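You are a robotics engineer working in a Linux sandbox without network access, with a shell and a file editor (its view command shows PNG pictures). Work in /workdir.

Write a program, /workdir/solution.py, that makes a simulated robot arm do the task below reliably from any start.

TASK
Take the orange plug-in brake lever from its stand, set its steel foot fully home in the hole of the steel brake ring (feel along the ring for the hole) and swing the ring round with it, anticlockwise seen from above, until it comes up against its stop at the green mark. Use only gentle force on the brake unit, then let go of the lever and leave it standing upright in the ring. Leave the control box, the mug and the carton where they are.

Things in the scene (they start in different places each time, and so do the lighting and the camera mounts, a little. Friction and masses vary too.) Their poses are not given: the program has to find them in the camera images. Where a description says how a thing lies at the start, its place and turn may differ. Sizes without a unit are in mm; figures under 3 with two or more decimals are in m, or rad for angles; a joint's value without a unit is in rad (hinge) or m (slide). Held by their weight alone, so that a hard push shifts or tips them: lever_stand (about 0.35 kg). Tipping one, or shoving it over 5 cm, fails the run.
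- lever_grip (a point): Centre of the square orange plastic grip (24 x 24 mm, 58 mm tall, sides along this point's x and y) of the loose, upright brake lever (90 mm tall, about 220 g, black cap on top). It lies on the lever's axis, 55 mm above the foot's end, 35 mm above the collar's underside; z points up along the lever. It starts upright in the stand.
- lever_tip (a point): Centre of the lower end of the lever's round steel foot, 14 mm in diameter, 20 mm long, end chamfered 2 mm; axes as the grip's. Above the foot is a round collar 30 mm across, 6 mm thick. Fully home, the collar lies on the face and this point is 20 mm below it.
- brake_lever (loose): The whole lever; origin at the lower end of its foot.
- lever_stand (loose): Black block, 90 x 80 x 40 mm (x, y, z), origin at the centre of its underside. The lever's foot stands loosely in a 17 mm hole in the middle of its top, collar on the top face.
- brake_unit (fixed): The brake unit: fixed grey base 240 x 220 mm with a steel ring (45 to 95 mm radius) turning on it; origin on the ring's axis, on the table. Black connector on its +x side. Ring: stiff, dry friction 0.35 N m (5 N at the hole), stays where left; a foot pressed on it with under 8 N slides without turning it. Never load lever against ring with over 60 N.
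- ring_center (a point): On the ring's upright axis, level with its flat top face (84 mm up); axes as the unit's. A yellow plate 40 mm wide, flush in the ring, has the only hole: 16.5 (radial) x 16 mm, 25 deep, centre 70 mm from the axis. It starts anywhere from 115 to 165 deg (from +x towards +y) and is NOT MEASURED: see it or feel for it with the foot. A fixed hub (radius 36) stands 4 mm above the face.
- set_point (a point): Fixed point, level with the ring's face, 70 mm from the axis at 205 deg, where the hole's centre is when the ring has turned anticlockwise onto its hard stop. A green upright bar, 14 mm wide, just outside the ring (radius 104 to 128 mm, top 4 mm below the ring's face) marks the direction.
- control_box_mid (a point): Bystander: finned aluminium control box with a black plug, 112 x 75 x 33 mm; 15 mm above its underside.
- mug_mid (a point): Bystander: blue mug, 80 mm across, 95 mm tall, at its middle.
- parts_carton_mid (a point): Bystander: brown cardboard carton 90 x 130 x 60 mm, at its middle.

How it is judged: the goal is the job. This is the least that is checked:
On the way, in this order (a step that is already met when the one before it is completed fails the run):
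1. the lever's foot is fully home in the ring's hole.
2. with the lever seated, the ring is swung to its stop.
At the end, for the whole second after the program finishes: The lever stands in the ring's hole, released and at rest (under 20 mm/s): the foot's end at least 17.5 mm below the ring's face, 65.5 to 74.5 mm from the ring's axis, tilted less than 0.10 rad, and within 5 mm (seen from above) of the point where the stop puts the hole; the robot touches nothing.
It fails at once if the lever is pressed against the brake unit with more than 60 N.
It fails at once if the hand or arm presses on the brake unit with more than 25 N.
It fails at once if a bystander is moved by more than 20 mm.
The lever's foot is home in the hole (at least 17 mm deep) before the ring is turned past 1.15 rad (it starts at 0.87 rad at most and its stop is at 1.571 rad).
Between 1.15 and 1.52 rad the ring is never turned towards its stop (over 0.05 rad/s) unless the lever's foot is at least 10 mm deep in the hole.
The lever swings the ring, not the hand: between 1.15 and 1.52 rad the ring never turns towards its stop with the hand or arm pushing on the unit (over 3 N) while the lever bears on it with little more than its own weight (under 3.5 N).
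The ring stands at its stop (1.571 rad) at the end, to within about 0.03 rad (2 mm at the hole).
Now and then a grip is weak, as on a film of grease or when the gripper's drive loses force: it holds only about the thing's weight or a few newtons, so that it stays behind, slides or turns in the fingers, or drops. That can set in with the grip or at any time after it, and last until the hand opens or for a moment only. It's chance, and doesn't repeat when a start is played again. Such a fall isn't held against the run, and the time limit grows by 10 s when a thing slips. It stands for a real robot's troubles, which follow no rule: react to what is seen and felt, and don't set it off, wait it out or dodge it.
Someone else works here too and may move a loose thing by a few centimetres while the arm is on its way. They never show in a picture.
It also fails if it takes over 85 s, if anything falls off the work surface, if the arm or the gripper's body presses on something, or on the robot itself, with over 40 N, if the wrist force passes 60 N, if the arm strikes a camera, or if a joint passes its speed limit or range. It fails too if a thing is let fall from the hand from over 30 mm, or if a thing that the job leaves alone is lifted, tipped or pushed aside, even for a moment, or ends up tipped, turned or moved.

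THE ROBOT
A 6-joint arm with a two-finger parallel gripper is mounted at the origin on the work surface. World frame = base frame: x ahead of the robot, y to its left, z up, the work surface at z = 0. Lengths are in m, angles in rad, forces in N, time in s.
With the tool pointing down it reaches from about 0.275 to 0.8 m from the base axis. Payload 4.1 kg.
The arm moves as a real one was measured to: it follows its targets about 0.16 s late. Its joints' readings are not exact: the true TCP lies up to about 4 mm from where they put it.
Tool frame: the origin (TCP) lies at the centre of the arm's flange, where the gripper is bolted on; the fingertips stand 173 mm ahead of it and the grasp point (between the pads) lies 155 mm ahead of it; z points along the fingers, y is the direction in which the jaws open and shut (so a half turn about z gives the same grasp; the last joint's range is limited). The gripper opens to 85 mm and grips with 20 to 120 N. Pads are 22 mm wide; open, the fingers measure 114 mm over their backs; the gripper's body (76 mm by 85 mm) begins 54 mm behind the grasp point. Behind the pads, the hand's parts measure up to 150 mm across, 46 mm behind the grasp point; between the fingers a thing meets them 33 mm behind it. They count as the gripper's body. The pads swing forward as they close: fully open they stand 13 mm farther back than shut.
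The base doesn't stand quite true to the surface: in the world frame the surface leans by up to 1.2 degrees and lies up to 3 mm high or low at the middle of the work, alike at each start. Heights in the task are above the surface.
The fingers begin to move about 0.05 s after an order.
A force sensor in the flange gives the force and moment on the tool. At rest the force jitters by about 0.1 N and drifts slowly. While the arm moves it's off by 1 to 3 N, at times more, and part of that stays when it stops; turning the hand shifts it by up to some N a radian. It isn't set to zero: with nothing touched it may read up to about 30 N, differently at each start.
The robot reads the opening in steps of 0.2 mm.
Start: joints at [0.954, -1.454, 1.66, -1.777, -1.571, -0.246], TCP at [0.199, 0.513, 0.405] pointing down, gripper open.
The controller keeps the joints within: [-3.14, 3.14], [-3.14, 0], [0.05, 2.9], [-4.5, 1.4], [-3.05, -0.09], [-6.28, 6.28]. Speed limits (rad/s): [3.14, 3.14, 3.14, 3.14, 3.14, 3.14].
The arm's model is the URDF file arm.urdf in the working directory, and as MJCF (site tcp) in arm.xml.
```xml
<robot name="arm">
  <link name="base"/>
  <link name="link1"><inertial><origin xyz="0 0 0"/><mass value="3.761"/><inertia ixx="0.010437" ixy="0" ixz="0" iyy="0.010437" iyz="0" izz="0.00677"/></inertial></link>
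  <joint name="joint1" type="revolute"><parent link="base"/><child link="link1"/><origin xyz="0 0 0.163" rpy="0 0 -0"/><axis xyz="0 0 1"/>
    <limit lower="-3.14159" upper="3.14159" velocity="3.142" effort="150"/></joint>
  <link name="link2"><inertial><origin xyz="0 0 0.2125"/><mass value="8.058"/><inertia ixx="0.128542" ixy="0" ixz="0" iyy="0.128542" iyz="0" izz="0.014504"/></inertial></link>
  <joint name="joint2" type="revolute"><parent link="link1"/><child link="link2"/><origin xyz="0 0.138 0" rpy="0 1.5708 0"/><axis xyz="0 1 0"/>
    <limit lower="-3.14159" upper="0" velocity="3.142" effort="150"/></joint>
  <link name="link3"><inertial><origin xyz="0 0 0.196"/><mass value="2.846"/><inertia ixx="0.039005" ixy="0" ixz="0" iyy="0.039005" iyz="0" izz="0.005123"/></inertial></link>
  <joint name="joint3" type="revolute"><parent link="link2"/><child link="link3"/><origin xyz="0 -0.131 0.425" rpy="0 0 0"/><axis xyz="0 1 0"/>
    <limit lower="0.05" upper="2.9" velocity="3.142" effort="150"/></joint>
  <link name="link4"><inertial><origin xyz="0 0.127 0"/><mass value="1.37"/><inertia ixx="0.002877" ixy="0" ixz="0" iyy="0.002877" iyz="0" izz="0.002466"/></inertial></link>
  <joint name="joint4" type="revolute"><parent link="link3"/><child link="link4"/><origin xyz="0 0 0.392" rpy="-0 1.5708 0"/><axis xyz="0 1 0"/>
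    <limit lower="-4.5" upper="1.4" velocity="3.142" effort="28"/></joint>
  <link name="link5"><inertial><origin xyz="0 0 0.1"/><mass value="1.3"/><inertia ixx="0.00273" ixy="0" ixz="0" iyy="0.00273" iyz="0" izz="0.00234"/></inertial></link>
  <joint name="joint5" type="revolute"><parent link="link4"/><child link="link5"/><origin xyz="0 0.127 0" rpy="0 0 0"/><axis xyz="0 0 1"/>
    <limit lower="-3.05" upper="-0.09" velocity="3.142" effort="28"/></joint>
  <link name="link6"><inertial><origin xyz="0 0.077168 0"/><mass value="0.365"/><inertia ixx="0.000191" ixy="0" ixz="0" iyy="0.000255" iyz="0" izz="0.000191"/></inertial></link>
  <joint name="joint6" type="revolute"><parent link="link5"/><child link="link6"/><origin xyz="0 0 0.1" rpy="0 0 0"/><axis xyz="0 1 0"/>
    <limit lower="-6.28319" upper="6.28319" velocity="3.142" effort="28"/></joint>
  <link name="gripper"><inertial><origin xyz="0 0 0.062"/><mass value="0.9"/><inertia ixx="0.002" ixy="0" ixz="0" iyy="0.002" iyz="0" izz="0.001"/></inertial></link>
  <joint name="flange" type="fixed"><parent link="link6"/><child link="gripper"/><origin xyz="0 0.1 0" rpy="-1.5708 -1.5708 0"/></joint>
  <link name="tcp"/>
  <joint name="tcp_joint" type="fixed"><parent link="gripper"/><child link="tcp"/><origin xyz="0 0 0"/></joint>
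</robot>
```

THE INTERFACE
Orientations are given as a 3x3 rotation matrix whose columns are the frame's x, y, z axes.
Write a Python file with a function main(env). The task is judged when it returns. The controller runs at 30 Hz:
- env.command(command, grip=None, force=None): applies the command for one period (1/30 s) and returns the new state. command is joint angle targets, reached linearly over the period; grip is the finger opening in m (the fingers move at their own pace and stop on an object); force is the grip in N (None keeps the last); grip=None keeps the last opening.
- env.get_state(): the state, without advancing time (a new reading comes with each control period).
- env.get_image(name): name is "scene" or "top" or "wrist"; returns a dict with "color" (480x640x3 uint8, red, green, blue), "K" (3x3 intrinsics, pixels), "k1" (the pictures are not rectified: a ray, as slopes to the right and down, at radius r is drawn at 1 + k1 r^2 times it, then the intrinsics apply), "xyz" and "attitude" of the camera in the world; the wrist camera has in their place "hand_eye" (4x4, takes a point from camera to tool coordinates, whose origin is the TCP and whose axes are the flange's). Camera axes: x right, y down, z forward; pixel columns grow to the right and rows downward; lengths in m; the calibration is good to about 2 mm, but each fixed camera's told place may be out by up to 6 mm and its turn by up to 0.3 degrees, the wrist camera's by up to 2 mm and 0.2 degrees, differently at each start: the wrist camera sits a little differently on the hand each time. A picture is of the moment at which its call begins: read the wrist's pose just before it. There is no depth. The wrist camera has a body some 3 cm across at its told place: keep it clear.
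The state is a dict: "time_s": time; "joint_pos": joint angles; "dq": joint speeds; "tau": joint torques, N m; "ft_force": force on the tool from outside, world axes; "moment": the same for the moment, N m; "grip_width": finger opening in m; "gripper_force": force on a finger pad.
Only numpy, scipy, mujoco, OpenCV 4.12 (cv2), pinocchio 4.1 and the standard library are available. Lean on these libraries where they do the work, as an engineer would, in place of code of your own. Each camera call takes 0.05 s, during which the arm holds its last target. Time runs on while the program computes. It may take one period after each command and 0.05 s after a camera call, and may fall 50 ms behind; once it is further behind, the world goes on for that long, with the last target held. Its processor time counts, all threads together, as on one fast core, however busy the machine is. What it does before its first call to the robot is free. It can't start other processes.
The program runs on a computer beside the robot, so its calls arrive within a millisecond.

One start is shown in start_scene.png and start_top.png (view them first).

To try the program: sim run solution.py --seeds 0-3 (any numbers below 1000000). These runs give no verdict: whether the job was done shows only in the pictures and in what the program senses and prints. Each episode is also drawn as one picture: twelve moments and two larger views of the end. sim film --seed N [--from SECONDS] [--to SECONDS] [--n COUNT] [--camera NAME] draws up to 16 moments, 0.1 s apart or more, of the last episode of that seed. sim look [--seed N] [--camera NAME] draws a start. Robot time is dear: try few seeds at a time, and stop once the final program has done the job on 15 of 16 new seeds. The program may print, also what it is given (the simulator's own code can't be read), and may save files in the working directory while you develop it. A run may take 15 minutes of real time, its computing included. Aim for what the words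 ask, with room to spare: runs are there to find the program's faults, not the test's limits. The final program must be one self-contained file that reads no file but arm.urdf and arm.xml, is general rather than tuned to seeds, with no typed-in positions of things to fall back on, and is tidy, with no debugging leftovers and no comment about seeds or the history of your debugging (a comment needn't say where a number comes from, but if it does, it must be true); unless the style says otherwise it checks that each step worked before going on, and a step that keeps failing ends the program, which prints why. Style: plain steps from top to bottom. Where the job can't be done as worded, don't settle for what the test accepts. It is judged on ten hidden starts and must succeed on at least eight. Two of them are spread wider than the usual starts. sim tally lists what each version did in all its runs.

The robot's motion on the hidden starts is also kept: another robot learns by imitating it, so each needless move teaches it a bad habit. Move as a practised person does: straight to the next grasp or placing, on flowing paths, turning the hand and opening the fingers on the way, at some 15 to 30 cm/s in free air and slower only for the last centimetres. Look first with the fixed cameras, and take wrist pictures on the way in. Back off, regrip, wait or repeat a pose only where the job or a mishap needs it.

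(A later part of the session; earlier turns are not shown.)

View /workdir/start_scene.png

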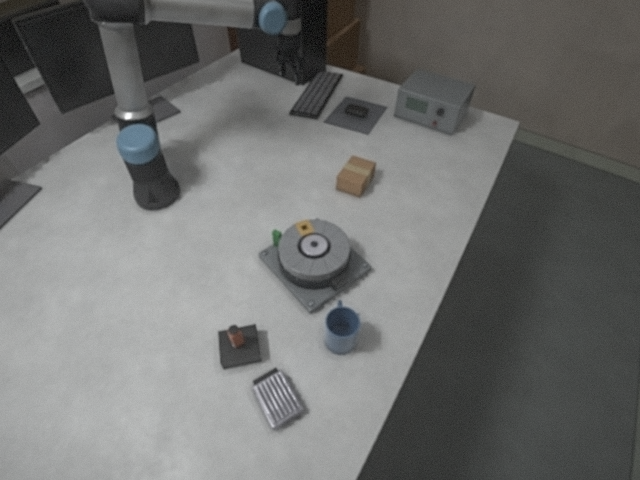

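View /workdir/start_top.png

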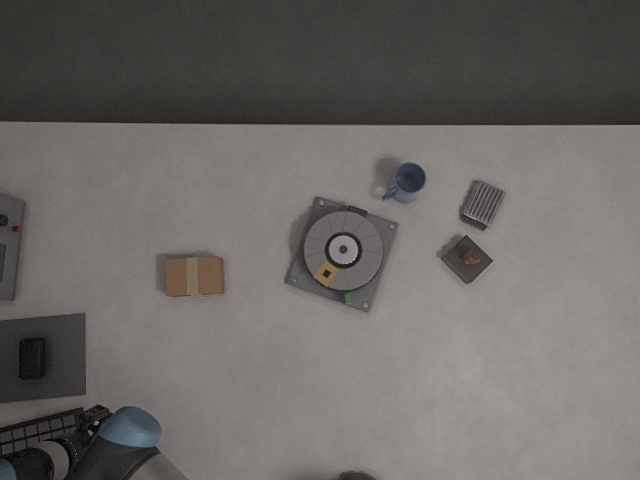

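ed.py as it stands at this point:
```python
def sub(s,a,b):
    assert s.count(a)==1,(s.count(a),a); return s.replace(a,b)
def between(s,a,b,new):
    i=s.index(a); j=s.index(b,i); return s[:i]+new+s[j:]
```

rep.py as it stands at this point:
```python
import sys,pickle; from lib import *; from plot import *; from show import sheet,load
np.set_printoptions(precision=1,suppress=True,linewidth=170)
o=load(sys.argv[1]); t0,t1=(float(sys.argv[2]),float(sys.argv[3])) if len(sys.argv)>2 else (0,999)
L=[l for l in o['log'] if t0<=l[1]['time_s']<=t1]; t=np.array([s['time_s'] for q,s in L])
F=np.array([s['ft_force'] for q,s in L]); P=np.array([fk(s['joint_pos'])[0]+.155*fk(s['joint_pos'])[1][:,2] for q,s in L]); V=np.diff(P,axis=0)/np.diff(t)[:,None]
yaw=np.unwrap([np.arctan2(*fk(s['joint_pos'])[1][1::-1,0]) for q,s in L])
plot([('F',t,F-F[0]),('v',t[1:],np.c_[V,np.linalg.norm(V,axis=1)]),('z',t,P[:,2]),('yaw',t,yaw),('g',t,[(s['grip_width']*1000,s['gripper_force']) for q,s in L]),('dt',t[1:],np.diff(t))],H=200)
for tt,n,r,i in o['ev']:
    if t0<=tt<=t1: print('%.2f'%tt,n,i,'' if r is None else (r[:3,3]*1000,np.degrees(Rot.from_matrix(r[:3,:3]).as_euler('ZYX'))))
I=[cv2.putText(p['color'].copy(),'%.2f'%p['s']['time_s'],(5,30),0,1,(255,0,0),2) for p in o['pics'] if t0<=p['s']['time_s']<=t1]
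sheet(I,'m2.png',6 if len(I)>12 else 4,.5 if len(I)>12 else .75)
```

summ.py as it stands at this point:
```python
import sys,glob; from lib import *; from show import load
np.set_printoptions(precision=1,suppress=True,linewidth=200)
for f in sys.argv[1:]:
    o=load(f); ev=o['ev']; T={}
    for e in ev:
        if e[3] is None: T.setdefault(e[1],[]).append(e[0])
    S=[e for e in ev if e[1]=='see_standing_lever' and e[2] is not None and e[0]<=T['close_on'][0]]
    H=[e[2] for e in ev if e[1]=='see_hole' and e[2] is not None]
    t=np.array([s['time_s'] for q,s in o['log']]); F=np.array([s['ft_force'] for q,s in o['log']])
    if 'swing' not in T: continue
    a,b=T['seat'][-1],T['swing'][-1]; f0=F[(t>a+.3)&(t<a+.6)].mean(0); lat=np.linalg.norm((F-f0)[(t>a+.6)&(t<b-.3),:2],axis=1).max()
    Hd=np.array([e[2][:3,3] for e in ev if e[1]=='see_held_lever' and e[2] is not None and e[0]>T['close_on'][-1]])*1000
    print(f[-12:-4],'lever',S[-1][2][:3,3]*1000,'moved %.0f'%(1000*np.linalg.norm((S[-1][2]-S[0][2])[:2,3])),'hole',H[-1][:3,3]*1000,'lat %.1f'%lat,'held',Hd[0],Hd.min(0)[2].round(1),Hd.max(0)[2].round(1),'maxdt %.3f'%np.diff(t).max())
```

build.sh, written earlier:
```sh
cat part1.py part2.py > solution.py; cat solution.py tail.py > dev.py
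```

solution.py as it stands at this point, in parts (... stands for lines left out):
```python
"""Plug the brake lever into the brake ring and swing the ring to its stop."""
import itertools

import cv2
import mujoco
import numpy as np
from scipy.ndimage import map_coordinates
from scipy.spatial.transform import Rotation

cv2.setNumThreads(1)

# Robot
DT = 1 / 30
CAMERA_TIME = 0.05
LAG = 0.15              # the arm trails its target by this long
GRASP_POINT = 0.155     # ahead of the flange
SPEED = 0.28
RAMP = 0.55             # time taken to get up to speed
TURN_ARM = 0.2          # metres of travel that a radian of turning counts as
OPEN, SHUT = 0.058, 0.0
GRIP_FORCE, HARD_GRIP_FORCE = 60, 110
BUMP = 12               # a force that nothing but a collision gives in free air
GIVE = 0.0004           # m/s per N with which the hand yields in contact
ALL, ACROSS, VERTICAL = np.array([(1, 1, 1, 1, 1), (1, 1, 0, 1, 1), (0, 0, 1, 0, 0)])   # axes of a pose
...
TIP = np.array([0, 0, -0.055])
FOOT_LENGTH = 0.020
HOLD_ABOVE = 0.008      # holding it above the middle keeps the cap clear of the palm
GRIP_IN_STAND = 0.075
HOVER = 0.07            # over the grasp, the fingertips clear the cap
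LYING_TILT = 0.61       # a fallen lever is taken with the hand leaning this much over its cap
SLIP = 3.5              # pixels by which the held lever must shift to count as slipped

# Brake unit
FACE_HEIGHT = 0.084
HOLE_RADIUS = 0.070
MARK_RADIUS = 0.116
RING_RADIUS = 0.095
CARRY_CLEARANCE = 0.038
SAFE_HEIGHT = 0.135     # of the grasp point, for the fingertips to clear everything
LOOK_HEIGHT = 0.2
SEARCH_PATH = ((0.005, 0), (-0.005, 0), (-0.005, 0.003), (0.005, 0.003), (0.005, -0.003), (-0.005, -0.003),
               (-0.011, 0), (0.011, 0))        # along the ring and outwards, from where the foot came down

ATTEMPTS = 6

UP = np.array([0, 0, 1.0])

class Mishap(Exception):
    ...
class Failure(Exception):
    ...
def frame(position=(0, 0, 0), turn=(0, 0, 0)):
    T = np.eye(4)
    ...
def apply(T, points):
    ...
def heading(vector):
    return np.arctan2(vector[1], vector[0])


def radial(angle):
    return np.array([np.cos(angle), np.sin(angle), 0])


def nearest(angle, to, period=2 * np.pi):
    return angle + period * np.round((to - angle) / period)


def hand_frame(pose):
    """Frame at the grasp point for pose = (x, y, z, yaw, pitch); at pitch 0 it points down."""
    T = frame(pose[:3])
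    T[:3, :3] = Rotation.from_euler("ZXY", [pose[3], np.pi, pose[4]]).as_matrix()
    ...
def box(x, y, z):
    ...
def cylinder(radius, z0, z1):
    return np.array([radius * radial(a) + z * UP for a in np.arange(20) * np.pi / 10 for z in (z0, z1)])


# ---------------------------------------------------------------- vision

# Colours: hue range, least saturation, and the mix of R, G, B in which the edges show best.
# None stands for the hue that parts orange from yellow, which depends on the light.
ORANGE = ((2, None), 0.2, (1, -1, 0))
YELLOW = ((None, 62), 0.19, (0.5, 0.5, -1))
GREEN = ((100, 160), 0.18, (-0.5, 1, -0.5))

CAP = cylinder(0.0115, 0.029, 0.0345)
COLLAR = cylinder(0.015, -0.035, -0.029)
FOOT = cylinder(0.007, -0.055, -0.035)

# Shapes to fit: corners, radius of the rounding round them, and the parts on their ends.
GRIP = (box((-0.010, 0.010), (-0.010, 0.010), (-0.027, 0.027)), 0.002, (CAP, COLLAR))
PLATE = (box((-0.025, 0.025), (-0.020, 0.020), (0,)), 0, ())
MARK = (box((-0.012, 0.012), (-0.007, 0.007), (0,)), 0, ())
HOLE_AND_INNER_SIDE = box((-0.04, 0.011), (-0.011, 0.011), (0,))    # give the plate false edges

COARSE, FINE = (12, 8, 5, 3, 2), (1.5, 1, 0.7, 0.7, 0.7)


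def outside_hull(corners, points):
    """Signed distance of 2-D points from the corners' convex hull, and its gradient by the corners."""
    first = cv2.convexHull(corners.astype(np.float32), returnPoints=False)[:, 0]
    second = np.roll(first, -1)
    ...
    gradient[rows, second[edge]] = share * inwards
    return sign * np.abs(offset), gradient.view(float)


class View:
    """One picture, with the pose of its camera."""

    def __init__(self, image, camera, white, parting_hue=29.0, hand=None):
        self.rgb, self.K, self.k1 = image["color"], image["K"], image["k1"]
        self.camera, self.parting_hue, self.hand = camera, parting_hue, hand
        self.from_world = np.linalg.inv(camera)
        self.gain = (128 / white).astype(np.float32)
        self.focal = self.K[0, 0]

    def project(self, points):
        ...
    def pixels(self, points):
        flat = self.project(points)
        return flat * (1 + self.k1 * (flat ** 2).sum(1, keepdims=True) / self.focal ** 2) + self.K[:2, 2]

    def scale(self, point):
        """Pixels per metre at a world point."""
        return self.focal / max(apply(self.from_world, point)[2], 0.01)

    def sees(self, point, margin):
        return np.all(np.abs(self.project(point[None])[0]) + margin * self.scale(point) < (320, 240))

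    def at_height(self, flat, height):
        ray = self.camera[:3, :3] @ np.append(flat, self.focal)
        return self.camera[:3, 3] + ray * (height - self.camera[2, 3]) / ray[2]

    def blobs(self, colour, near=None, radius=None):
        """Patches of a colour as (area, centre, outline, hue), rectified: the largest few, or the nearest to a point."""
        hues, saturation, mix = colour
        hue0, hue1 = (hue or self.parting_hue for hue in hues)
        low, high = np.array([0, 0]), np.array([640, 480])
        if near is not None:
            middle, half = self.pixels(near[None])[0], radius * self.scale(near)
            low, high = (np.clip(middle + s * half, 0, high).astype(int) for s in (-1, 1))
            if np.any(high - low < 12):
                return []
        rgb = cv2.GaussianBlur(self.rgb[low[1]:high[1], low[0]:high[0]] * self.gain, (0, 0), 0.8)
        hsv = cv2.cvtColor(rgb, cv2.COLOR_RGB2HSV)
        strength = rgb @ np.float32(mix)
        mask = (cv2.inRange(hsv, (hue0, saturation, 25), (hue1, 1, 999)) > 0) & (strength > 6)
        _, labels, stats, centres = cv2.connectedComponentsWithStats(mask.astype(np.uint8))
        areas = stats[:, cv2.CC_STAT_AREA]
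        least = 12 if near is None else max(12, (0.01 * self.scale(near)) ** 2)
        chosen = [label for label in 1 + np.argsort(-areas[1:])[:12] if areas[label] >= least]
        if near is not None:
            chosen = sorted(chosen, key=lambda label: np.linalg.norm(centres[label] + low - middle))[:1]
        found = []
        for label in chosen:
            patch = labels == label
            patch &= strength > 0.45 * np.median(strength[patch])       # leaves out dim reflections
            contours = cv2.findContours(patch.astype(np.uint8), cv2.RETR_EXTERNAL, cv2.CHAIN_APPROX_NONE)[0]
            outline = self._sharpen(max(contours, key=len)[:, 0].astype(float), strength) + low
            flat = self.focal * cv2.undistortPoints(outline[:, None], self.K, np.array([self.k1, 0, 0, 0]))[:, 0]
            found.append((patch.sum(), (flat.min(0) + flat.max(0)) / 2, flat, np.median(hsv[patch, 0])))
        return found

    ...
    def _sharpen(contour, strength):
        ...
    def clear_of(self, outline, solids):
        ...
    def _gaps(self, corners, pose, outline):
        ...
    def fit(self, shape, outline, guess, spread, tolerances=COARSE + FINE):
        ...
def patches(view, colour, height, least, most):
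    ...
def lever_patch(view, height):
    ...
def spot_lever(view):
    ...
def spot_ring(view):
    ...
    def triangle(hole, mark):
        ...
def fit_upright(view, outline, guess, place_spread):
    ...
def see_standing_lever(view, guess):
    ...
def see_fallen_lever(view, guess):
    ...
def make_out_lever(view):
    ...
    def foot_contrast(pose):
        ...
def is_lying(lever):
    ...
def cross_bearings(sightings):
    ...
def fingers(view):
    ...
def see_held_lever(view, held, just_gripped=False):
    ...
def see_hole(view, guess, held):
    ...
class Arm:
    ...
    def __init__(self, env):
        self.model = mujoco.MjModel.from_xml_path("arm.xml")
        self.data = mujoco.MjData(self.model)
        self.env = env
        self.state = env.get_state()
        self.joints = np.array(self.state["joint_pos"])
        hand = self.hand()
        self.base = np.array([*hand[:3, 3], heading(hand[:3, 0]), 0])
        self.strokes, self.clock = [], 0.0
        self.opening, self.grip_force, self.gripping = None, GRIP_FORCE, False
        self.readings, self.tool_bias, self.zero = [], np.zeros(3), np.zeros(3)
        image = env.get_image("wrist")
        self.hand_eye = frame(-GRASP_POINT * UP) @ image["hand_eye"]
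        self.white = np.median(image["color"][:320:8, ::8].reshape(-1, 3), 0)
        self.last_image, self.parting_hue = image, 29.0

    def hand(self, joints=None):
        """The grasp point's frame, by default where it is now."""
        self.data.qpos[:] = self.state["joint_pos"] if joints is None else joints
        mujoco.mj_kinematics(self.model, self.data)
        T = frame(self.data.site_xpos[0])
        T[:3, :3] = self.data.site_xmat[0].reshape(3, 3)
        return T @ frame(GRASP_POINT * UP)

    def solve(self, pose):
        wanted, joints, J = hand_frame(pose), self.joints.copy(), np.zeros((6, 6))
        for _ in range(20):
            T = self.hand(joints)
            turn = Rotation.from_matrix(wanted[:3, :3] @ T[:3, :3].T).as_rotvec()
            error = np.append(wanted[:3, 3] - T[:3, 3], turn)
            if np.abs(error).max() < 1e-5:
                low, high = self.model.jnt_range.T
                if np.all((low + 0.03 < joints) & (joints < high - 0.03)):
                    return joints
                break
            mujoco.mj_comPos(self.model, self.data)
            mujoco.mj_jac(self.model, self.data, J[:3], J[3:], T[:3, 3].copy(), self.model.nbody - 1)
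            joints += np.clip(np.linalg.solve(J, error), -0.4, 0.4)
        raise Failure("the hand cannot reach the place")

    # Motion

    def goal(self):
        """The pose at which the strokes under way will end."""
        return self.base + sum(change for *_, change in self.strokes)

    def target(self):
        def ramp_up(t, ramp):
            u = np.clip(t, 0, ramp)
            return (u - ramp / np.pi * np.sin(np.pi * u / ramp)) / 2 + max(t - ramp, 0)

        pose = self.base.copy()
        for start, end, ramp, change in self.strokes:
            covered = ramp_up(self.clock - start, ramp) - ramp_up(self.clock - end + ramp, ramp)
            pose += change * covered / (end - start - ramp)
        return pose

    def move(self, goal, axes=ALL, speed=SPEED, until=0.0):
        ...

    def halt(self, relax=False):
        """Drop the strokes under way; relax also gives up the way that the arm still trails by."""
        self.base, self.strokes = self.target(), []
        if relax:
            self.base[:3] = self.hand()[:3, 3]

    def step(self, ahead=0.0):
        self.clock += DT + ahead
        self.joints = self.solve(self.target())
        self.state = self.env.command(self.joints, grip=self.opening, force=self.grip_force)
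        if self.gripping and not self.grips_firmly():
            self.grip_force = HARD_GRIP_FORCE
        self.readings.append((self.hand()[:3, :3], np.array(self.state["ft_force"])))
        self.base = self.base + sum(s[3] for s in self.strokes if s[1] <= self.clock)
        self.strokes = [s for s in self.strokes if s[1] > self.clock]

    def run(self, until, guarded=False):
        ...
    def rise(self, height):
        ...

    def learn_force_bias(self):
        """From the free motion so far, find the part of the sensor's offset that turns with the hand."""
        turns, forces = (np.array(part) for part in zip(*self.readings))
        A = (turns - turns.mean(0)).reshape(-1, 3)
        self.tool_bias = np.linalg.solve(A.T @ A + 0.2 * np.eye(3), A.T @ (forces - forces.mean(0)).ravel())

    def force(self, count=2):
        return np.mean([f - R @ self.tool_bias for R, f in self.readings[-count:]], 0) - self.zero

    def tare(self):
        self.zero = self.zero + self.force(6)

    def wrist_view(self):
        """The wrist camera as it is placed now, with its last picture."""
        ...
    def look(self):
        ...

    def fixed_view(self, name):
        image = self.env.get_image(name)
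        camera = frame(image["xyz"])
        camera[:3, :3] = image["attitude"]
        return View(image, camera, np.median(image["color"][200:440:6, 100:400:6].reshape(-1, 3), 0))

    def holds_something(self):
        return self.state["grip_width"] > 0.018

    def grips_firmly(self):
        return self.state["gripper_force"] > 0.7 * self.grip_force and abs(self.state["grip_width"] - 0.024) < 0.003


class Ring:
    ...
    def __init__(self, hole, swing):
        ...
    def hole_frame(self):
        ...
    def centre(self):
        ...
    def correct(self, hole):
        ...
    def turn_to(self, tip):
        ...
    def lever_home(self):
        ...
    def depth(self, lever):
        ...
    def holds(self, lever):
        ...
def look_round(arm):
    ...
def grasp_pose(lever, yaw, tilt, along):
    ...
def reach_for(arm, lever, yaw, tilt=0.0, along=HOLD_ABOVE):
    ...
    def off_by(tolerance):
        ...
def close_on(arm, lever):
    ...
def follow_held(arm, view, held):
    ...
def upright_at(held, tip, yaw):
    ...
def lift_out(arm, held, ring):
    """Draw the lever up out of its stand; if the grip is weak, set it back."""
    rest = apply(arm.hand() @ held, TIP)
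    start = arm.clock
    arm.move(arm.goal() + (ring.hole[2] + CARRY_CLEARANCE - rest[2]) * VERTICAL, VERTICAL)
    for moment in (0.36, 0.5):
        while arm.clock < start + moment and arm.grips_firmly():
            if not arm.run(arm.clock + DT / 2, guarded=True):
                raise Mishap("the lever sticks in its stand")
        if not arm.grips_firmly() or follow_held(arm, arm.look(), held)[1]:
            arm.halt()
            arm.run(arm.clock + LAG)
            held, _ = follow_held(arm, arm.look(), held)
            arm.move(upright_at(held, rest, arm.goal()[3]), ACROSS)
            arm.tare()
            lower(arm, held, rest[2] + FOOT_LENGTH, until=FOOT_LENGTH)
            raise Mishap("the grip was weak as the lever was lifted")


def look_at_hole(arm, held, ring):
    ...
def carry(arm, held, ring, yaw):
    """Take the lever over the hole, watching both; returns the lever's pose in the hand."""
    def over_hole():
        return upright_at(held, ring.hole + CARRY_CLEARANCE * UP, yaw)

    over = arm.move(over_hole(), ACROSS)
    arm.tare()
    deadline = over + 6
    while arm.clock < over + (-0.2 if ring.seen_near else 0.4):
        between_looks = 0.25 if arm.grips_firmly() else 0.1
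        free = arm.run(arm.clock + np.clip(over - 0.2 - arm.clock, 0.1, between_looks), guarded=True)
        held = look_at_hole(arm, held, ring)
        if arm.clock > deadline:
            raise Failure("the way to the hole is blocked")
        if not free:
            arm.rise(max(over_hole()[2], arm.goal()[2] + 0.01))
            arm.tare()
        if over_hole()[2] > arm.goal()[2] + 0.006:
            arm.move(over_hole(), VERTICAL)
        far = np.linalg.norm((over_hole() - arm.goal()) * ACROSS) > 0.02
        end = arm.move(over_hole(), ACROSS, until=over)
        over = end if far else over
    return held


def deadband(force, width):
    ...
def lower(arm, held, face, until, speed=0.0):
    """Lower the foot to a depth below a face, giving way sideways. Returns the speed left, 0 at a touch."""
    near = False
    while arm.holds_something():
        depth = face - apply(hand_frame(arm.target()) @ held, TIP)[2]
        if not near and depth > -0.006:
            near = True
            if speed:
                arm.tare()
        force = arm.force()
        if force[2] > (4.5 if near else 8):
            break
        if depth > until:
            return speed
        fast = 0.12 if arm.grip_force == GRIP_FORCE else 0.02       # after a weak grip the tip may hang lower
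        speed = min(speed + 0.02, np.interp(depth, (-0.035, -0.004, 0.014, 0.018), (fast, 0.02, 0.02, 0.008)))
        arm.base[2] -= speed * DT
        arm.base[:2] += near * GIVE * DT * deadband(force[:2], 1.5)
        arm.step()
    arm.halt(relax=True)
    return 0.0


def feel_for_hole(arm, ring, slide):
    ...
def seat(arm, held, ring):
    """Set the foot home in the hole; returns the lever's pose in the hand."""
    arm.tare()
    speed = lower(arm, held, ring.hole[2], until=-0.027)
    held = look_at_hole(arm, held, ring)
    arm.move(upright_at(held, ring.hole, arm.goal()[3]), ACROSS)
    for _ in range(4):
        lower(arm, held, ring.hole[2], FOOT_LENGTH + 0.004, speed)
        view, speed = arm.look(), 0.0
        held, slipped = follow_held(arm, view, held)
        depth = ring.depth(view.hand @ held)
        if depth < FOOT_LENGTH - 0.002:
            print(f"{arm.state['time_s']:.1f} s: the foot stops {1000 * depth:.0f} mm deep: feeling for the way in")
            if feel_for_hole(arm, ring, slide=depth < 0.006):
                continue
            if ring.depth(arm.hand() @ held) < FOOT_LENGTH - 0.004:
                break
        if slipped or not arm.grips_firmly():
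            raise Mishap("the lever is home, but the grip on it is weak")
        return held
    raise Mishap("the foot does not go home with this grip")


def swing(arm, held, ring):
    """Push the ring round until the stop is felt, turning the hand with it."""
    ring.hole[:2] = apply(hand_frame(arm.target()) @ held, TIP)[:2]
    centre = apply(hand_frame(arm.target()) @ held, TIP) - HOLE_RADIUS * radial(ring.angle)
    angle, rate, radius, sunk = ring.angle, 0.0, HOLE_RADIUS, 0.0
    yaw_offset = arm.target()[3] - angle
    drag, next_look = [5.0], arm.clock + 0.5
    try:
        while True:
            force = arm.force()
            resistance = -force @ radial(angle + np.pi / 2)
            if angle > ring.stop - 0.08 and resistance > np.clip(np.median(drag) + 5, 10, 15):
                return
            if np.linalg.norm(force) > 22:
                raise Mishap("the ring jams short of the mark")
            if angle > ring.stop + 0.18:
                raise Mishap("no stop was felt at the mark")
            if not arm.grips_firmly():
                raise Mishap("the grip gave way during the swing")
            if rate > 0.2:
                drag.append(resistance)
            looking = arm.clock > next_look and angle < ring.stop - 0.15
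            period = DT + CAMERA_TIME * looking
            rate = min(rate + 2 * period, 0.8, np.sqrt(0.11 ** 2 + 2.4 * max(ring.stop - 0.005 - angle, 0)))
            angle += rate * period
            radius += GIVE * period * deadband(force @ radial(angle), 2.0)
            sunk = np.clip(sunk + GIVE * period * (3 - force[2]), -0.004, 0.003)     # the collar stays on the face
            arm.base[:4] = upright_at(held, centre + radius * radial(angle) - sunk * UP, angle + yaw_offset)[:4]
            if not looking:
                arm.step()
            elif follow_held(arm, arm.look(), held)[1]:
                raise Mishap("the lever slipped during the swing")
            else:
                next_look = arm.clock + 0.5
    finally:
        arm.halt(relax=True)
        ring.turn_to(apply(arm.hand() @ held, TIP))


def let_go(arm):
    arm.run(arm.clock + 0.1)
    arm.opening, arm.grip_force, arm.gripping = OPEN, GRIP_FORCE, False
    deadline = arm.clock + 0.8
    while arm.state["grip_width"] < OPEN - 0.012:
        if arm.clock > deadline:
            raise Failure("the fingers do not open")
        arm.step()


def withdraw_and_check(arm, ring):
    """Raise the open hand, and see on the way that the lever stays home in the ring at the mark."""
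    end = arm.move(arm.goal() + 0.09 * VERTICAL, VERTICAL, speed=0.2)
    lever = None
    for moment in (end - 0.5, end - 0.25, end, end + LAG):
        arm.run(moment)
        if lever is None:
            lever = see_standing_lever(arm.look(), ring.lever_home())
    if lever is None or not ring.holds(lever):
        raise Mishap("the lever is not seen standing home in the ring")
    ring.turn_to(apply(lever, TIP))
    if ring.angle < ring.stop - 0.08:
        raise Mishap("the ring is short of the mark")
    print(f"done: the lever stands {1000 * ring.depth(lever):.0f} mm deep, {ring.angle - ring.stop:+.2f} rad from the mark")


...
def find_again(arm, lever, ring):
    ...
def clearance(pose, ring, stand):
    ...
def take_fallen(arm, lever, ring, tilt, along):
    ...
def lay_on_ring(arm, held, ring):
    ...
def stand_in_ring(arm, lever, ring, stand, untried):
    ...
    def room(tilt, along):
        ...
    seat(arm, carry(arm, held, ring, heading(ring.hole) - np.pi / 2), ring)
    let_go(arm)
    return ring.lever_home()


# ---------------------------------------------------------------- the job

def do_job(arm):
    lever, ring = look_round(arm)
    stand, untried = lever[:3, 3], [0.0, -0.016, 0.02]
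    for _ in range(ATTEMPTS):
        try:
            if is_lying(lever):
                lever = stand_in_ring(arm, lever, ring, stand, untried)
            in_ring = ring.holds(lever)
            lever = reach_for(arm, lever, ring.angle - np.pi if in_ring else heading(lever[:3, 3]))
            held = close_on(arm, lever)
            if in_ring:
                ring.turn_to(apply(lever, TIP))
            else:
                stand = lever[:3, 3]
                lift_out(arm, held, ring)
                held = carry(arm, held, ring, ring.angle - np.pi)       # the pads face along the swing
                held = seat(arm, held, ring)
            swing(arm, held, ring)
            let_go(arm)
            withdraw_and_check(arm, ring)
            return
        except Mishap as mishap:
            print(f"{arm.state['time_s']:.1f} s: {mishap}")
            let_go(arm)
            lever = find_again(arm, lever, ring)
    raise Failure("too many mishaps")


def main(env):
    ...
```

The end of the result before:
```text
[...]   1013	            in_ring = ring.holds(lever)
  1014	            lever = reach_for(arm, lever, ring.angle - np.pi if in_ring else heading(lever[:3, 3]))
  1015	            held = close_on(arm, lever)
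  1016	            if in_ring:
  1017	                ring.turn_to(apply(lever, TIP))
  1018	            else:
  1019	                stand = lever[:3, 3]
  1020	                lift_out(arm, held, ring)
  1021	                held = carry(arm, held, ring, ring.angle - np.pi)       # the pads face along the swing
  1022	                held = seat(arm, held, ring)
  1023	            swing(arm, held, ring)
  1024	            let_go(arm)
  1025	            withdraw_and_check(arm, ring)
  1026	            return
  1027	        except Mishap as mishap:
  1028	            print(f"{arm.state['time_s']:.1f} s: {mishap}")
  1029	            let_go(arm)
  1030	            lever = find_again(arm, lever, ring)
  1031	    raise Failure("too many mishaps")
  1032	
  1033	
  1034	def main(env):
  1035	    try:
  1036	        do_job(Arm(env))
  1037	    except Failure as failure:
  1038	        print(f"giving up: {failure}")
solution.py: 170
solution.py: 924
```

```bash
cd /workdir; python3 - <<'E'
from ed import *
s=open('part1.py').read()
s=sub(s,'''"""Plug the brake lever into the brake ring and swing the ring to its stop."""''','''"""Plug the brake lever into the brake ring and swing the ring to its stop.

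The fixed cameras find the lever, the hole and the mark roughly; the wrist camera refines them on the
way by fitting silhouettes; the force sensor tells when the foot is home and the ring is at its stop.
The job itself is do_job, at the end. Lengths are in m, angles in rad, forces in N.
"""''')
s=sub(s,"""# Brake unit
FACE""","""# Brake unit, and moving about it
FACE""")
s=sub(s,"CARRY_CLEARANCE = 0.038\n","CARRY_CLEARANCE = 0.038     # of the lever's tip over the ring's face\n")
s=sub(s,"SAFE_HEIGHT = 0.135     #","SAFE_HEIGHT = 0.135         #")
s=sub(s,"LOOK_HEIGHT = 0.2\n","LOOK_HEIGHT = 0.2           # of the grasp point, when looking for a fallen lever\n")
s=sub(s,"ORANGE = ((2","PARTING_HUE = 29.0      # until the plate has been seen\nORANGE = ((2")
s=sub(s,"parting_hue=29.0","parting_hue=PARTING_HUE")
s=sub(s,"COARSE, FINE = (12, 8, 5, 3, 2), (1.5, 1, 0.7, 0.7, 0.7)","COARSE, FINE = (12, 8, 5, 3, 2), (1.5, 1, 0.7, 0.7, 0.7)            # tolerances of a fit's steps")
s=sub(s,'''rectified: the largest few, or the nearest to a point."""''','''rectified.

        These are the largest few, or, given a world point and a radius, only the one nearest to it.
        """''')
s=sub(s,'''    def sees(self, point, margin):
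''','''    def sees(self, point, margin):
        """Whether a world point, with a margin round it, is in the picture."""
''')
s=sub(s,'''    def at_height(self, flat, height):
''','''    def at_height(self, flat, height):
        """The world point at a height that shows at a point of the rectified picture."""
''')
s=sub(s,'''def nearest(angle, to, period=2 * np.pi):
''','''def nearest(angle, to, period=2 * np.pi):
    """The angle shifted by whole periods to lie nearest to another."""
''')
open('part1.py','w').write(s)
s=open('part2.py').read()
s=sub(s,"image, 29.0","image, PARTING_HUE")
s=sub(s,"""        self.opening, self.grip_force, self.gripping = None, GRIP_FORCE, False
""","""        self.opening, self.gripping, self.faltered = None, False, False
""")
s=sub(s,"""    def step(self, ahead=0.0):
""",'''    def step(self, ahead=0.0):
        """One control period. A grip that falters is tightened at once."""
''')
s=sub(s,"force=self.grip_force)","force=self.grip_force())")
s=sub(s,"            self.grip_force = HARD_GRIP_FORCE\n","            self.faltered = True\n")
s=sub(s,"""    def holds_something(self):""","""    def grip_force(self):
        return HARD_GRIP_FORCE if self.faltered else GRIP_FORCE

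    def holds_something(self):""")
s=sub(s,"0.7 * self.grip_force and","0.7 * GRIP_FORCE and")
s=sub(s,"        while arm.clock < start + moment and arm.grips_firmly():","        while arm.clock < start + moment and not arm.faltered:")
s=sub(s,"        if not arm.grips_firmly() or follow_held","        if arm.faltered or follow_held")
s=sub(s,"between_looks = 0.25 if arm.grips_firmly() else 0.1","between_looks = 0.1 if arm.faltered else 0.25")
s=sub(s,"fast = 0.12 if arm.grip_force == GRIP_FORCE else 0.02       #","fast = 0.02 if arm.faltered else 0.12       #")
s=sub(s,"        if slipped or not arm.grips_firmly():","        if slipped or arm.faltered:")
s=sub(s,"the lever is home, but the grip on it is weak","the lever is home, but needs a fresh grip")
s=sub(s,"""            if not arm.grips_firmly():
                raise Mishap("the grip gave""","""            if arm.faltered:
                raise Mishap("the grip gave""")
s=sub(s,"arm.opening, arm.grip_force, arm.gripping = OPEN, GRIP_FORCE, False","arm.opening, arm.gripping, arm.faltered = OPEN, False, False")
s=sub(s,'''def let_go(arm):
''','''def let_go(arm):
    """Let the arm settle, then open the fingers."""
''')
s=sub(s,'''    def force(self, count=2):
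''','''    def force(self, count=2):
        """The force on the hand since the last tare, averaged over the latest readings."""
''')
s=sub(s,'''    def solve(self, pose):
''','''    def solve(self, pose):
        """Joint angles for a pose of the hand, next to the last ones commanded."""
''')
s=sub(s,'''    def target(self):
''','''    def target(self):
        """The pose that the strokes have got to by now."""
''')
s=sub(s,"""    ring.hole[:2] = apply(hand_frame(arm.target()) @ held, TIP)[:2]
    centre = apply(hand_frame(arm.target()) @ held, TIP) - HOLE_RADIUS * radial(ring.angle)
""","""    tip = apply(hand_frame(arm.target()) @ held, TIP)
    ring.hole[:2] = tip[:2]
    centre = tip - HOLE_RADIUS * radial(ring.angle)
""")
s=sub(s,"""    print(f"done: the lever stands {1000 * ring.depth(lever):.0f} mm deep, {ring.angle - ring.stop:+.2f} rad from the mark")""",
"""    print(f"done: the stop was felt, and the lever is seen {1000 * ring.depth(lever):.0f} mm deep, "
          f"{ring.angle - ring.stop:+.2f} rad from the mark")""")
s=sub(s,"""    stand, untried = lever[:3, 3], [0.0, -0.016, 0.02]
""","""    stand = lever[:3, 3]
    untried = [0.0, -0.016, 0.02]       # points along a fallen lever at which to take it
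""")
s=sub(s,"""def do_job(arm):
""",'''def do_job(arm):
    """The steps in order; after a mishap they start again from wherever the lever is."""
''')
open('part2.py','w').write(s)
E
sh build.sh; awk 'length>120' solution.py; python3 -m pyflakes solution.py 2>&1 | head; grep -n "grip_force\|grips_firmly" solution.py; sim run dev.py --seeds 134,135 | tee o.txt; python3 rep.py $(grep -o 'd/r_[0-9]*.pkl' o.txt | head -1) | head -12; python3 summ.py $(grep -o 'd/r_[0-9]*.pkl' o.txt)
```

View /workdir/m.png

```text
520:        self.state = self.env.command(self.joints, grip=self.opening, force=self.grip_force())
521:        if self.gripping and not self.grips_firmly():
574:    def grip_force(self):
580:    def grips_firmly(self):
711:    while not arm.grips_firmly():
seed 134: ran (17.12 s)
  peaks (forces smoothed over 0.04 s; joint_speed as a share of its limit): {'wrist_N': 18.3, 'joint_speed': 0.36}
  printed:
    5.7 s: the grip was weak as the lever was lifted
    done: the stop was felt, and the lever is seen 22 mm deep, +0.02 rad from the mark
    d/r_23991829.pkl reach@0.0 close@4.6 lift_@5.0 lower@5.4 let_g@5.7 find_@6.0 reach@6.0 close@6.9 lift_@7.2 carry@7.8 seat@9.2 lower@9.2 lower@9.4 swing@11.7 let_g@14.3 withd@14.7 miss: [('stan', 6.0)] holes 4
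seed 135: ran (14.28 s)
  peaks (forces smoothed over 0.04 s; joint_speed as a share of its limit): {'wrist_N': 19.15, 'joint_speed': 0.35}
  printed:
    done: the stop was felt, and the lever is seen 21 mm deep, +0.03 rad from the mark
    d/r_23942679.pkl reach@0.0 close@4.2 lift_@4.6 carry@5.2 seat@6.6 lower@6.6 lower@6.9 swing@9.1 let_g@11.5 withd@11.8 miss: [] holes 3
seed 134 drawn, picture: /workdir/pics/film_45_134.png
seed 135 drawn, picture: /workdir/pics/film_45_135.png
2 run
0.00 reach_for None 
3.02 see_standing_lever 3 (array([ 522. , -116.2,   74.4]), array([-11.3,   0. ,   0. ]))
3.33 see_standing_lever 4 (array([ 521.8, -115. ,   74.7]), array([-12.7,   0. ,   0. ]))
3.65 see_standing_lever 5 (array([ 522.3, -114.7,   75.3]), array([-13.6,   0. ,   0. ]))
3.97 see_standing_lever 6 (array([ 521.8, -114.8,   74.1]), array([-13.1,   0. ,   0. ]))
4.28 see_standing_lever 7 (array([ 522.1, -114.8,   74.8]), array([-12.8,   0. ,   0. ]))
4.60 see_standing_lever 8 (array([ 522.3, -114.8,   75.6]), array([-13.4,   0. ,   0. ]))
4.60 close_on None 
4.98 see_held_lever 9 (array([ 0.1, -1.3,  6.8]), array([  0.,  -0., 180.]))
4.98 lift_out None 
5.43 see_held_lever 10 (array([-0.2, -1.3, 12.4]), array([  0. ,  -0.2, 180. ]))
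5.43 lower None 
23991829 lever [ 522.3 -114.8   75.6] moved 1 hole [473.9 128.7  88.4] lat 1.5 held [-0.  -1.1  8.1] 8.1 8.1 maxdt 0.083
23942679 lever [ 522.5 -172.9   74.1] moved 1 hole [439.  107.3  87. ] lat 1.2 held [-0.2 -0.5  7.9] 7.9 7.9 maxdt 0.083
```

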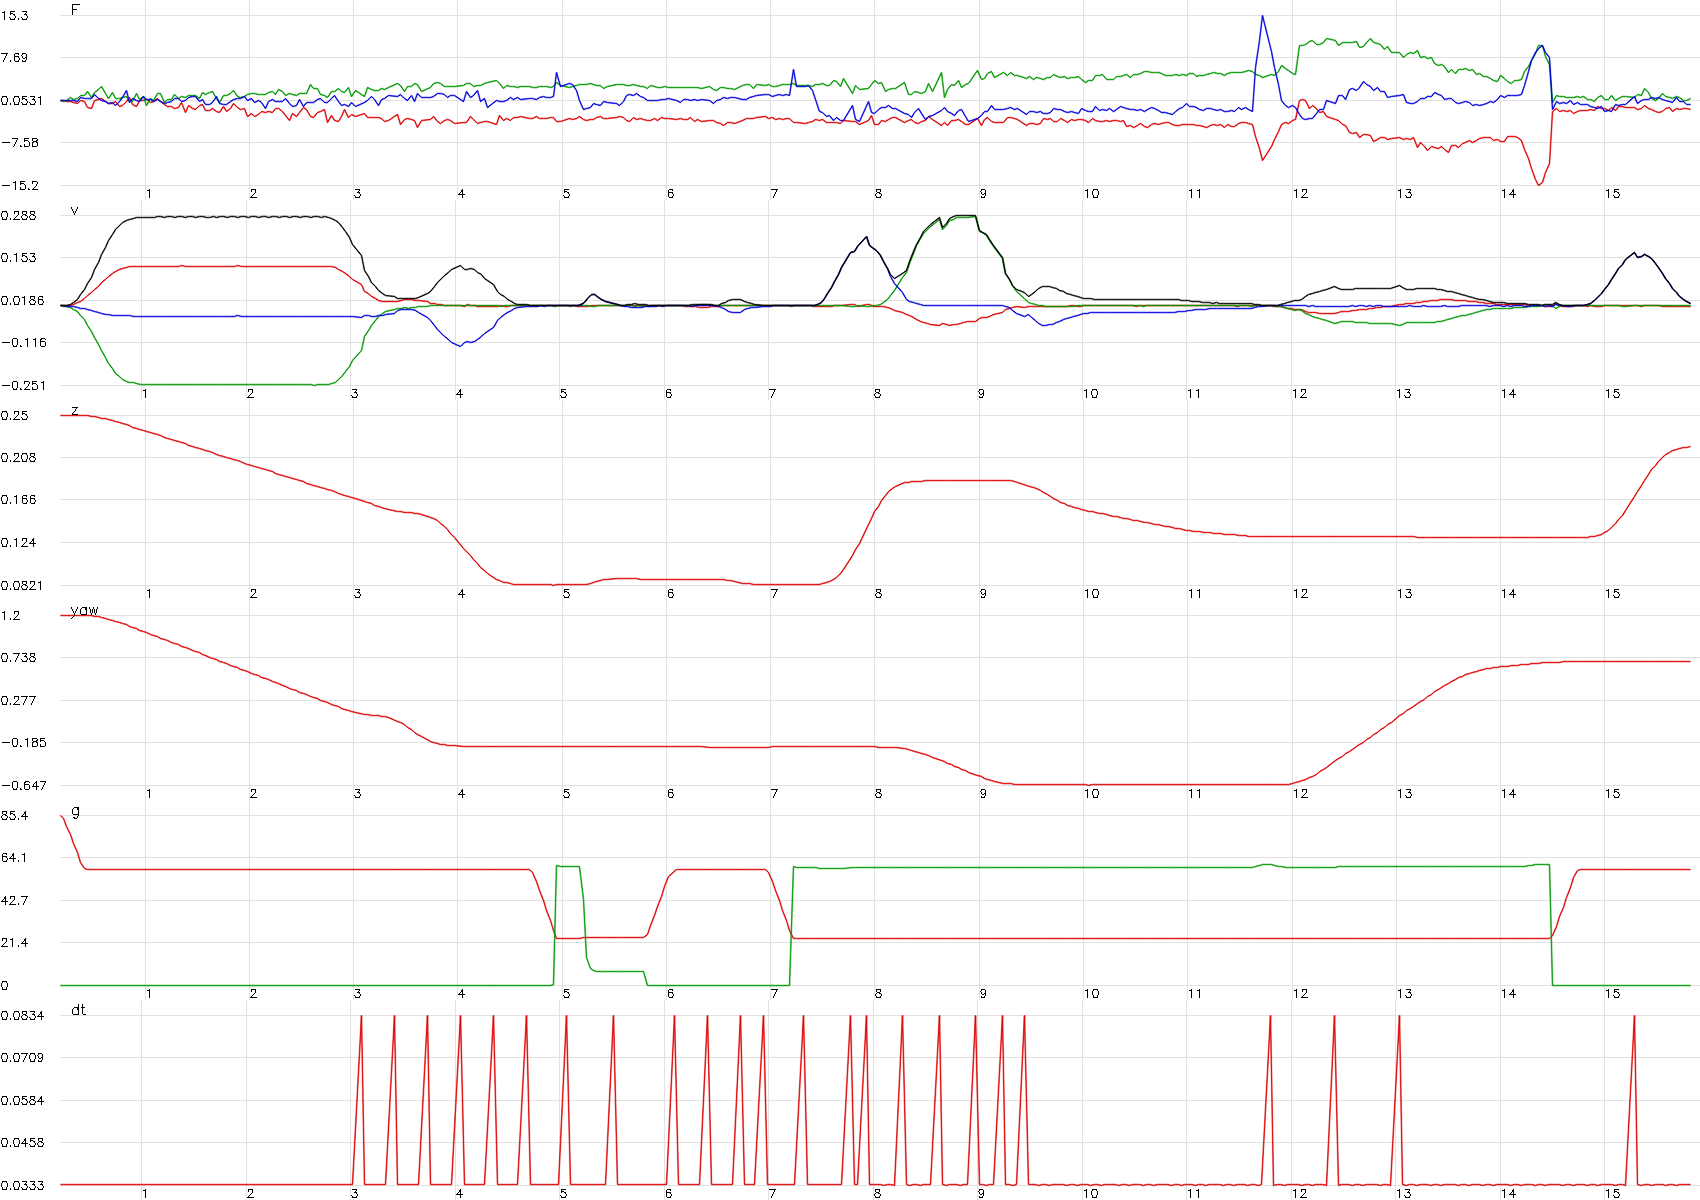

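```bash
cd /workdir; sed -i 's/(-0.035, -0.004, 0.014, 0.018)/(-0.035, -0.004, 0.011, 0.016)/' part2.py; sh build.sh; sim run solution.py --seeds 5001-5008
```

```text
seed 5001: ran (21.57 s)
  peaks (forces smoothed over 0.04 s; joint_speed as a share of its limit): {'wrist_N': 16.81, 'joint_speed': 0.35}
  printed:
    9.2 s: the grip was weak as the lever was lifted
    done: the stop was felt, and the lever is seen 20 mm deep, +0.04 rad from the mark
seed 5002: ran (15.27 s)
  peaks (forces smoothed over 0.04 s; joint_speed as a share of its limit): {'wrist_N': 15.42, 'joint_speed': 0.36}
  printed:
    done: the stop was felt, and the lever is seen 21 mm deep, +0.03 rad from the mark
seed 5003: ran (14.63 s)
  peaks (forces smoothed over 0.04 s; joint_speed as a share of its limit): {'wrist_N': 17.23, 'joint_speed': 0.56}
  printed:
    done: the stop was felt, and the lever is seen 22 mm deep, +0.04 rad from the mark
seed 5004: ran (23.1 s)
  peaks (forces smoothed over 0.04 s; joint_speed as a share of its limit): {'wrist_N': 17.23, 'joint_speed': 0.34}
  printed:
    13.4 s: the grip gave way during the swing
    15.7 s: the grip gave way during the swing
    done: the stop was felt, and the lever is seen 21 mm deep, +0.02 rad from the mark
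seed 5005: ran (14.23 s)
  peaks (forces smoothed over 0.04 s; joint_speed as a share of its limit): {'wrist_N': 15.32, 'joint_speed': 0.34}
  printed:
    done: the stop was felt, and the lever is seen 20 mm deep, +0.02 rad from the mark
seed 5006: ran (14.97 s)
  peaks (forces smoothed over 0.04 s; joint_speed as a share of its limit): {'wrist_N': 16.08, 'joint_speed': 0.46}
  printed:
    done: the stop was felt, and the lever is seen 23 mm deep, +0.05 rad from the mark
seed 5007: ran (15.18 s)
  peaks (forces smoothed over 0.04 s; joint_speed as a share of its limit): {'wrist_N': 17.94, 'joint_speed': 0.34}
  printed:
    done: the stop was felt, and the lever is seen 20 mm deep, +0.05 rad from the mark
seed 5008: ran (14.78 s)
  peaks (forces smoothed over 0.04 s; joint_speed as a share of its limit): {'wrist_N': 14.56, 'joint_speed': 0.34}
  printed:
    done: the stop was felt, and the lever is seen 22 mm deep, +0.01 rad from the mark
seed 5001 drawn, picture: /workdir/pics/film_53_5001.png
seed 5002 drawn, picture: /workdir/pics/film_53_5002.png
seed 5003 drawn, picture: /workdir/pics/film_53_5003.png
seed 5004 drawn, picture: /workdir/pics/film_53_5004.png
seed 5005 drawn, picture: /workdir/pics/film_53_5005.png
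seed 5006 drawn, picture: /workdir/pics/film_53_5006.png
seed 5007 drawn, picture: /workdir/pics/film_53_5007.png
seed 5008 drawn, picture: /workdir/pics/film_53_5008.png
8 run
```

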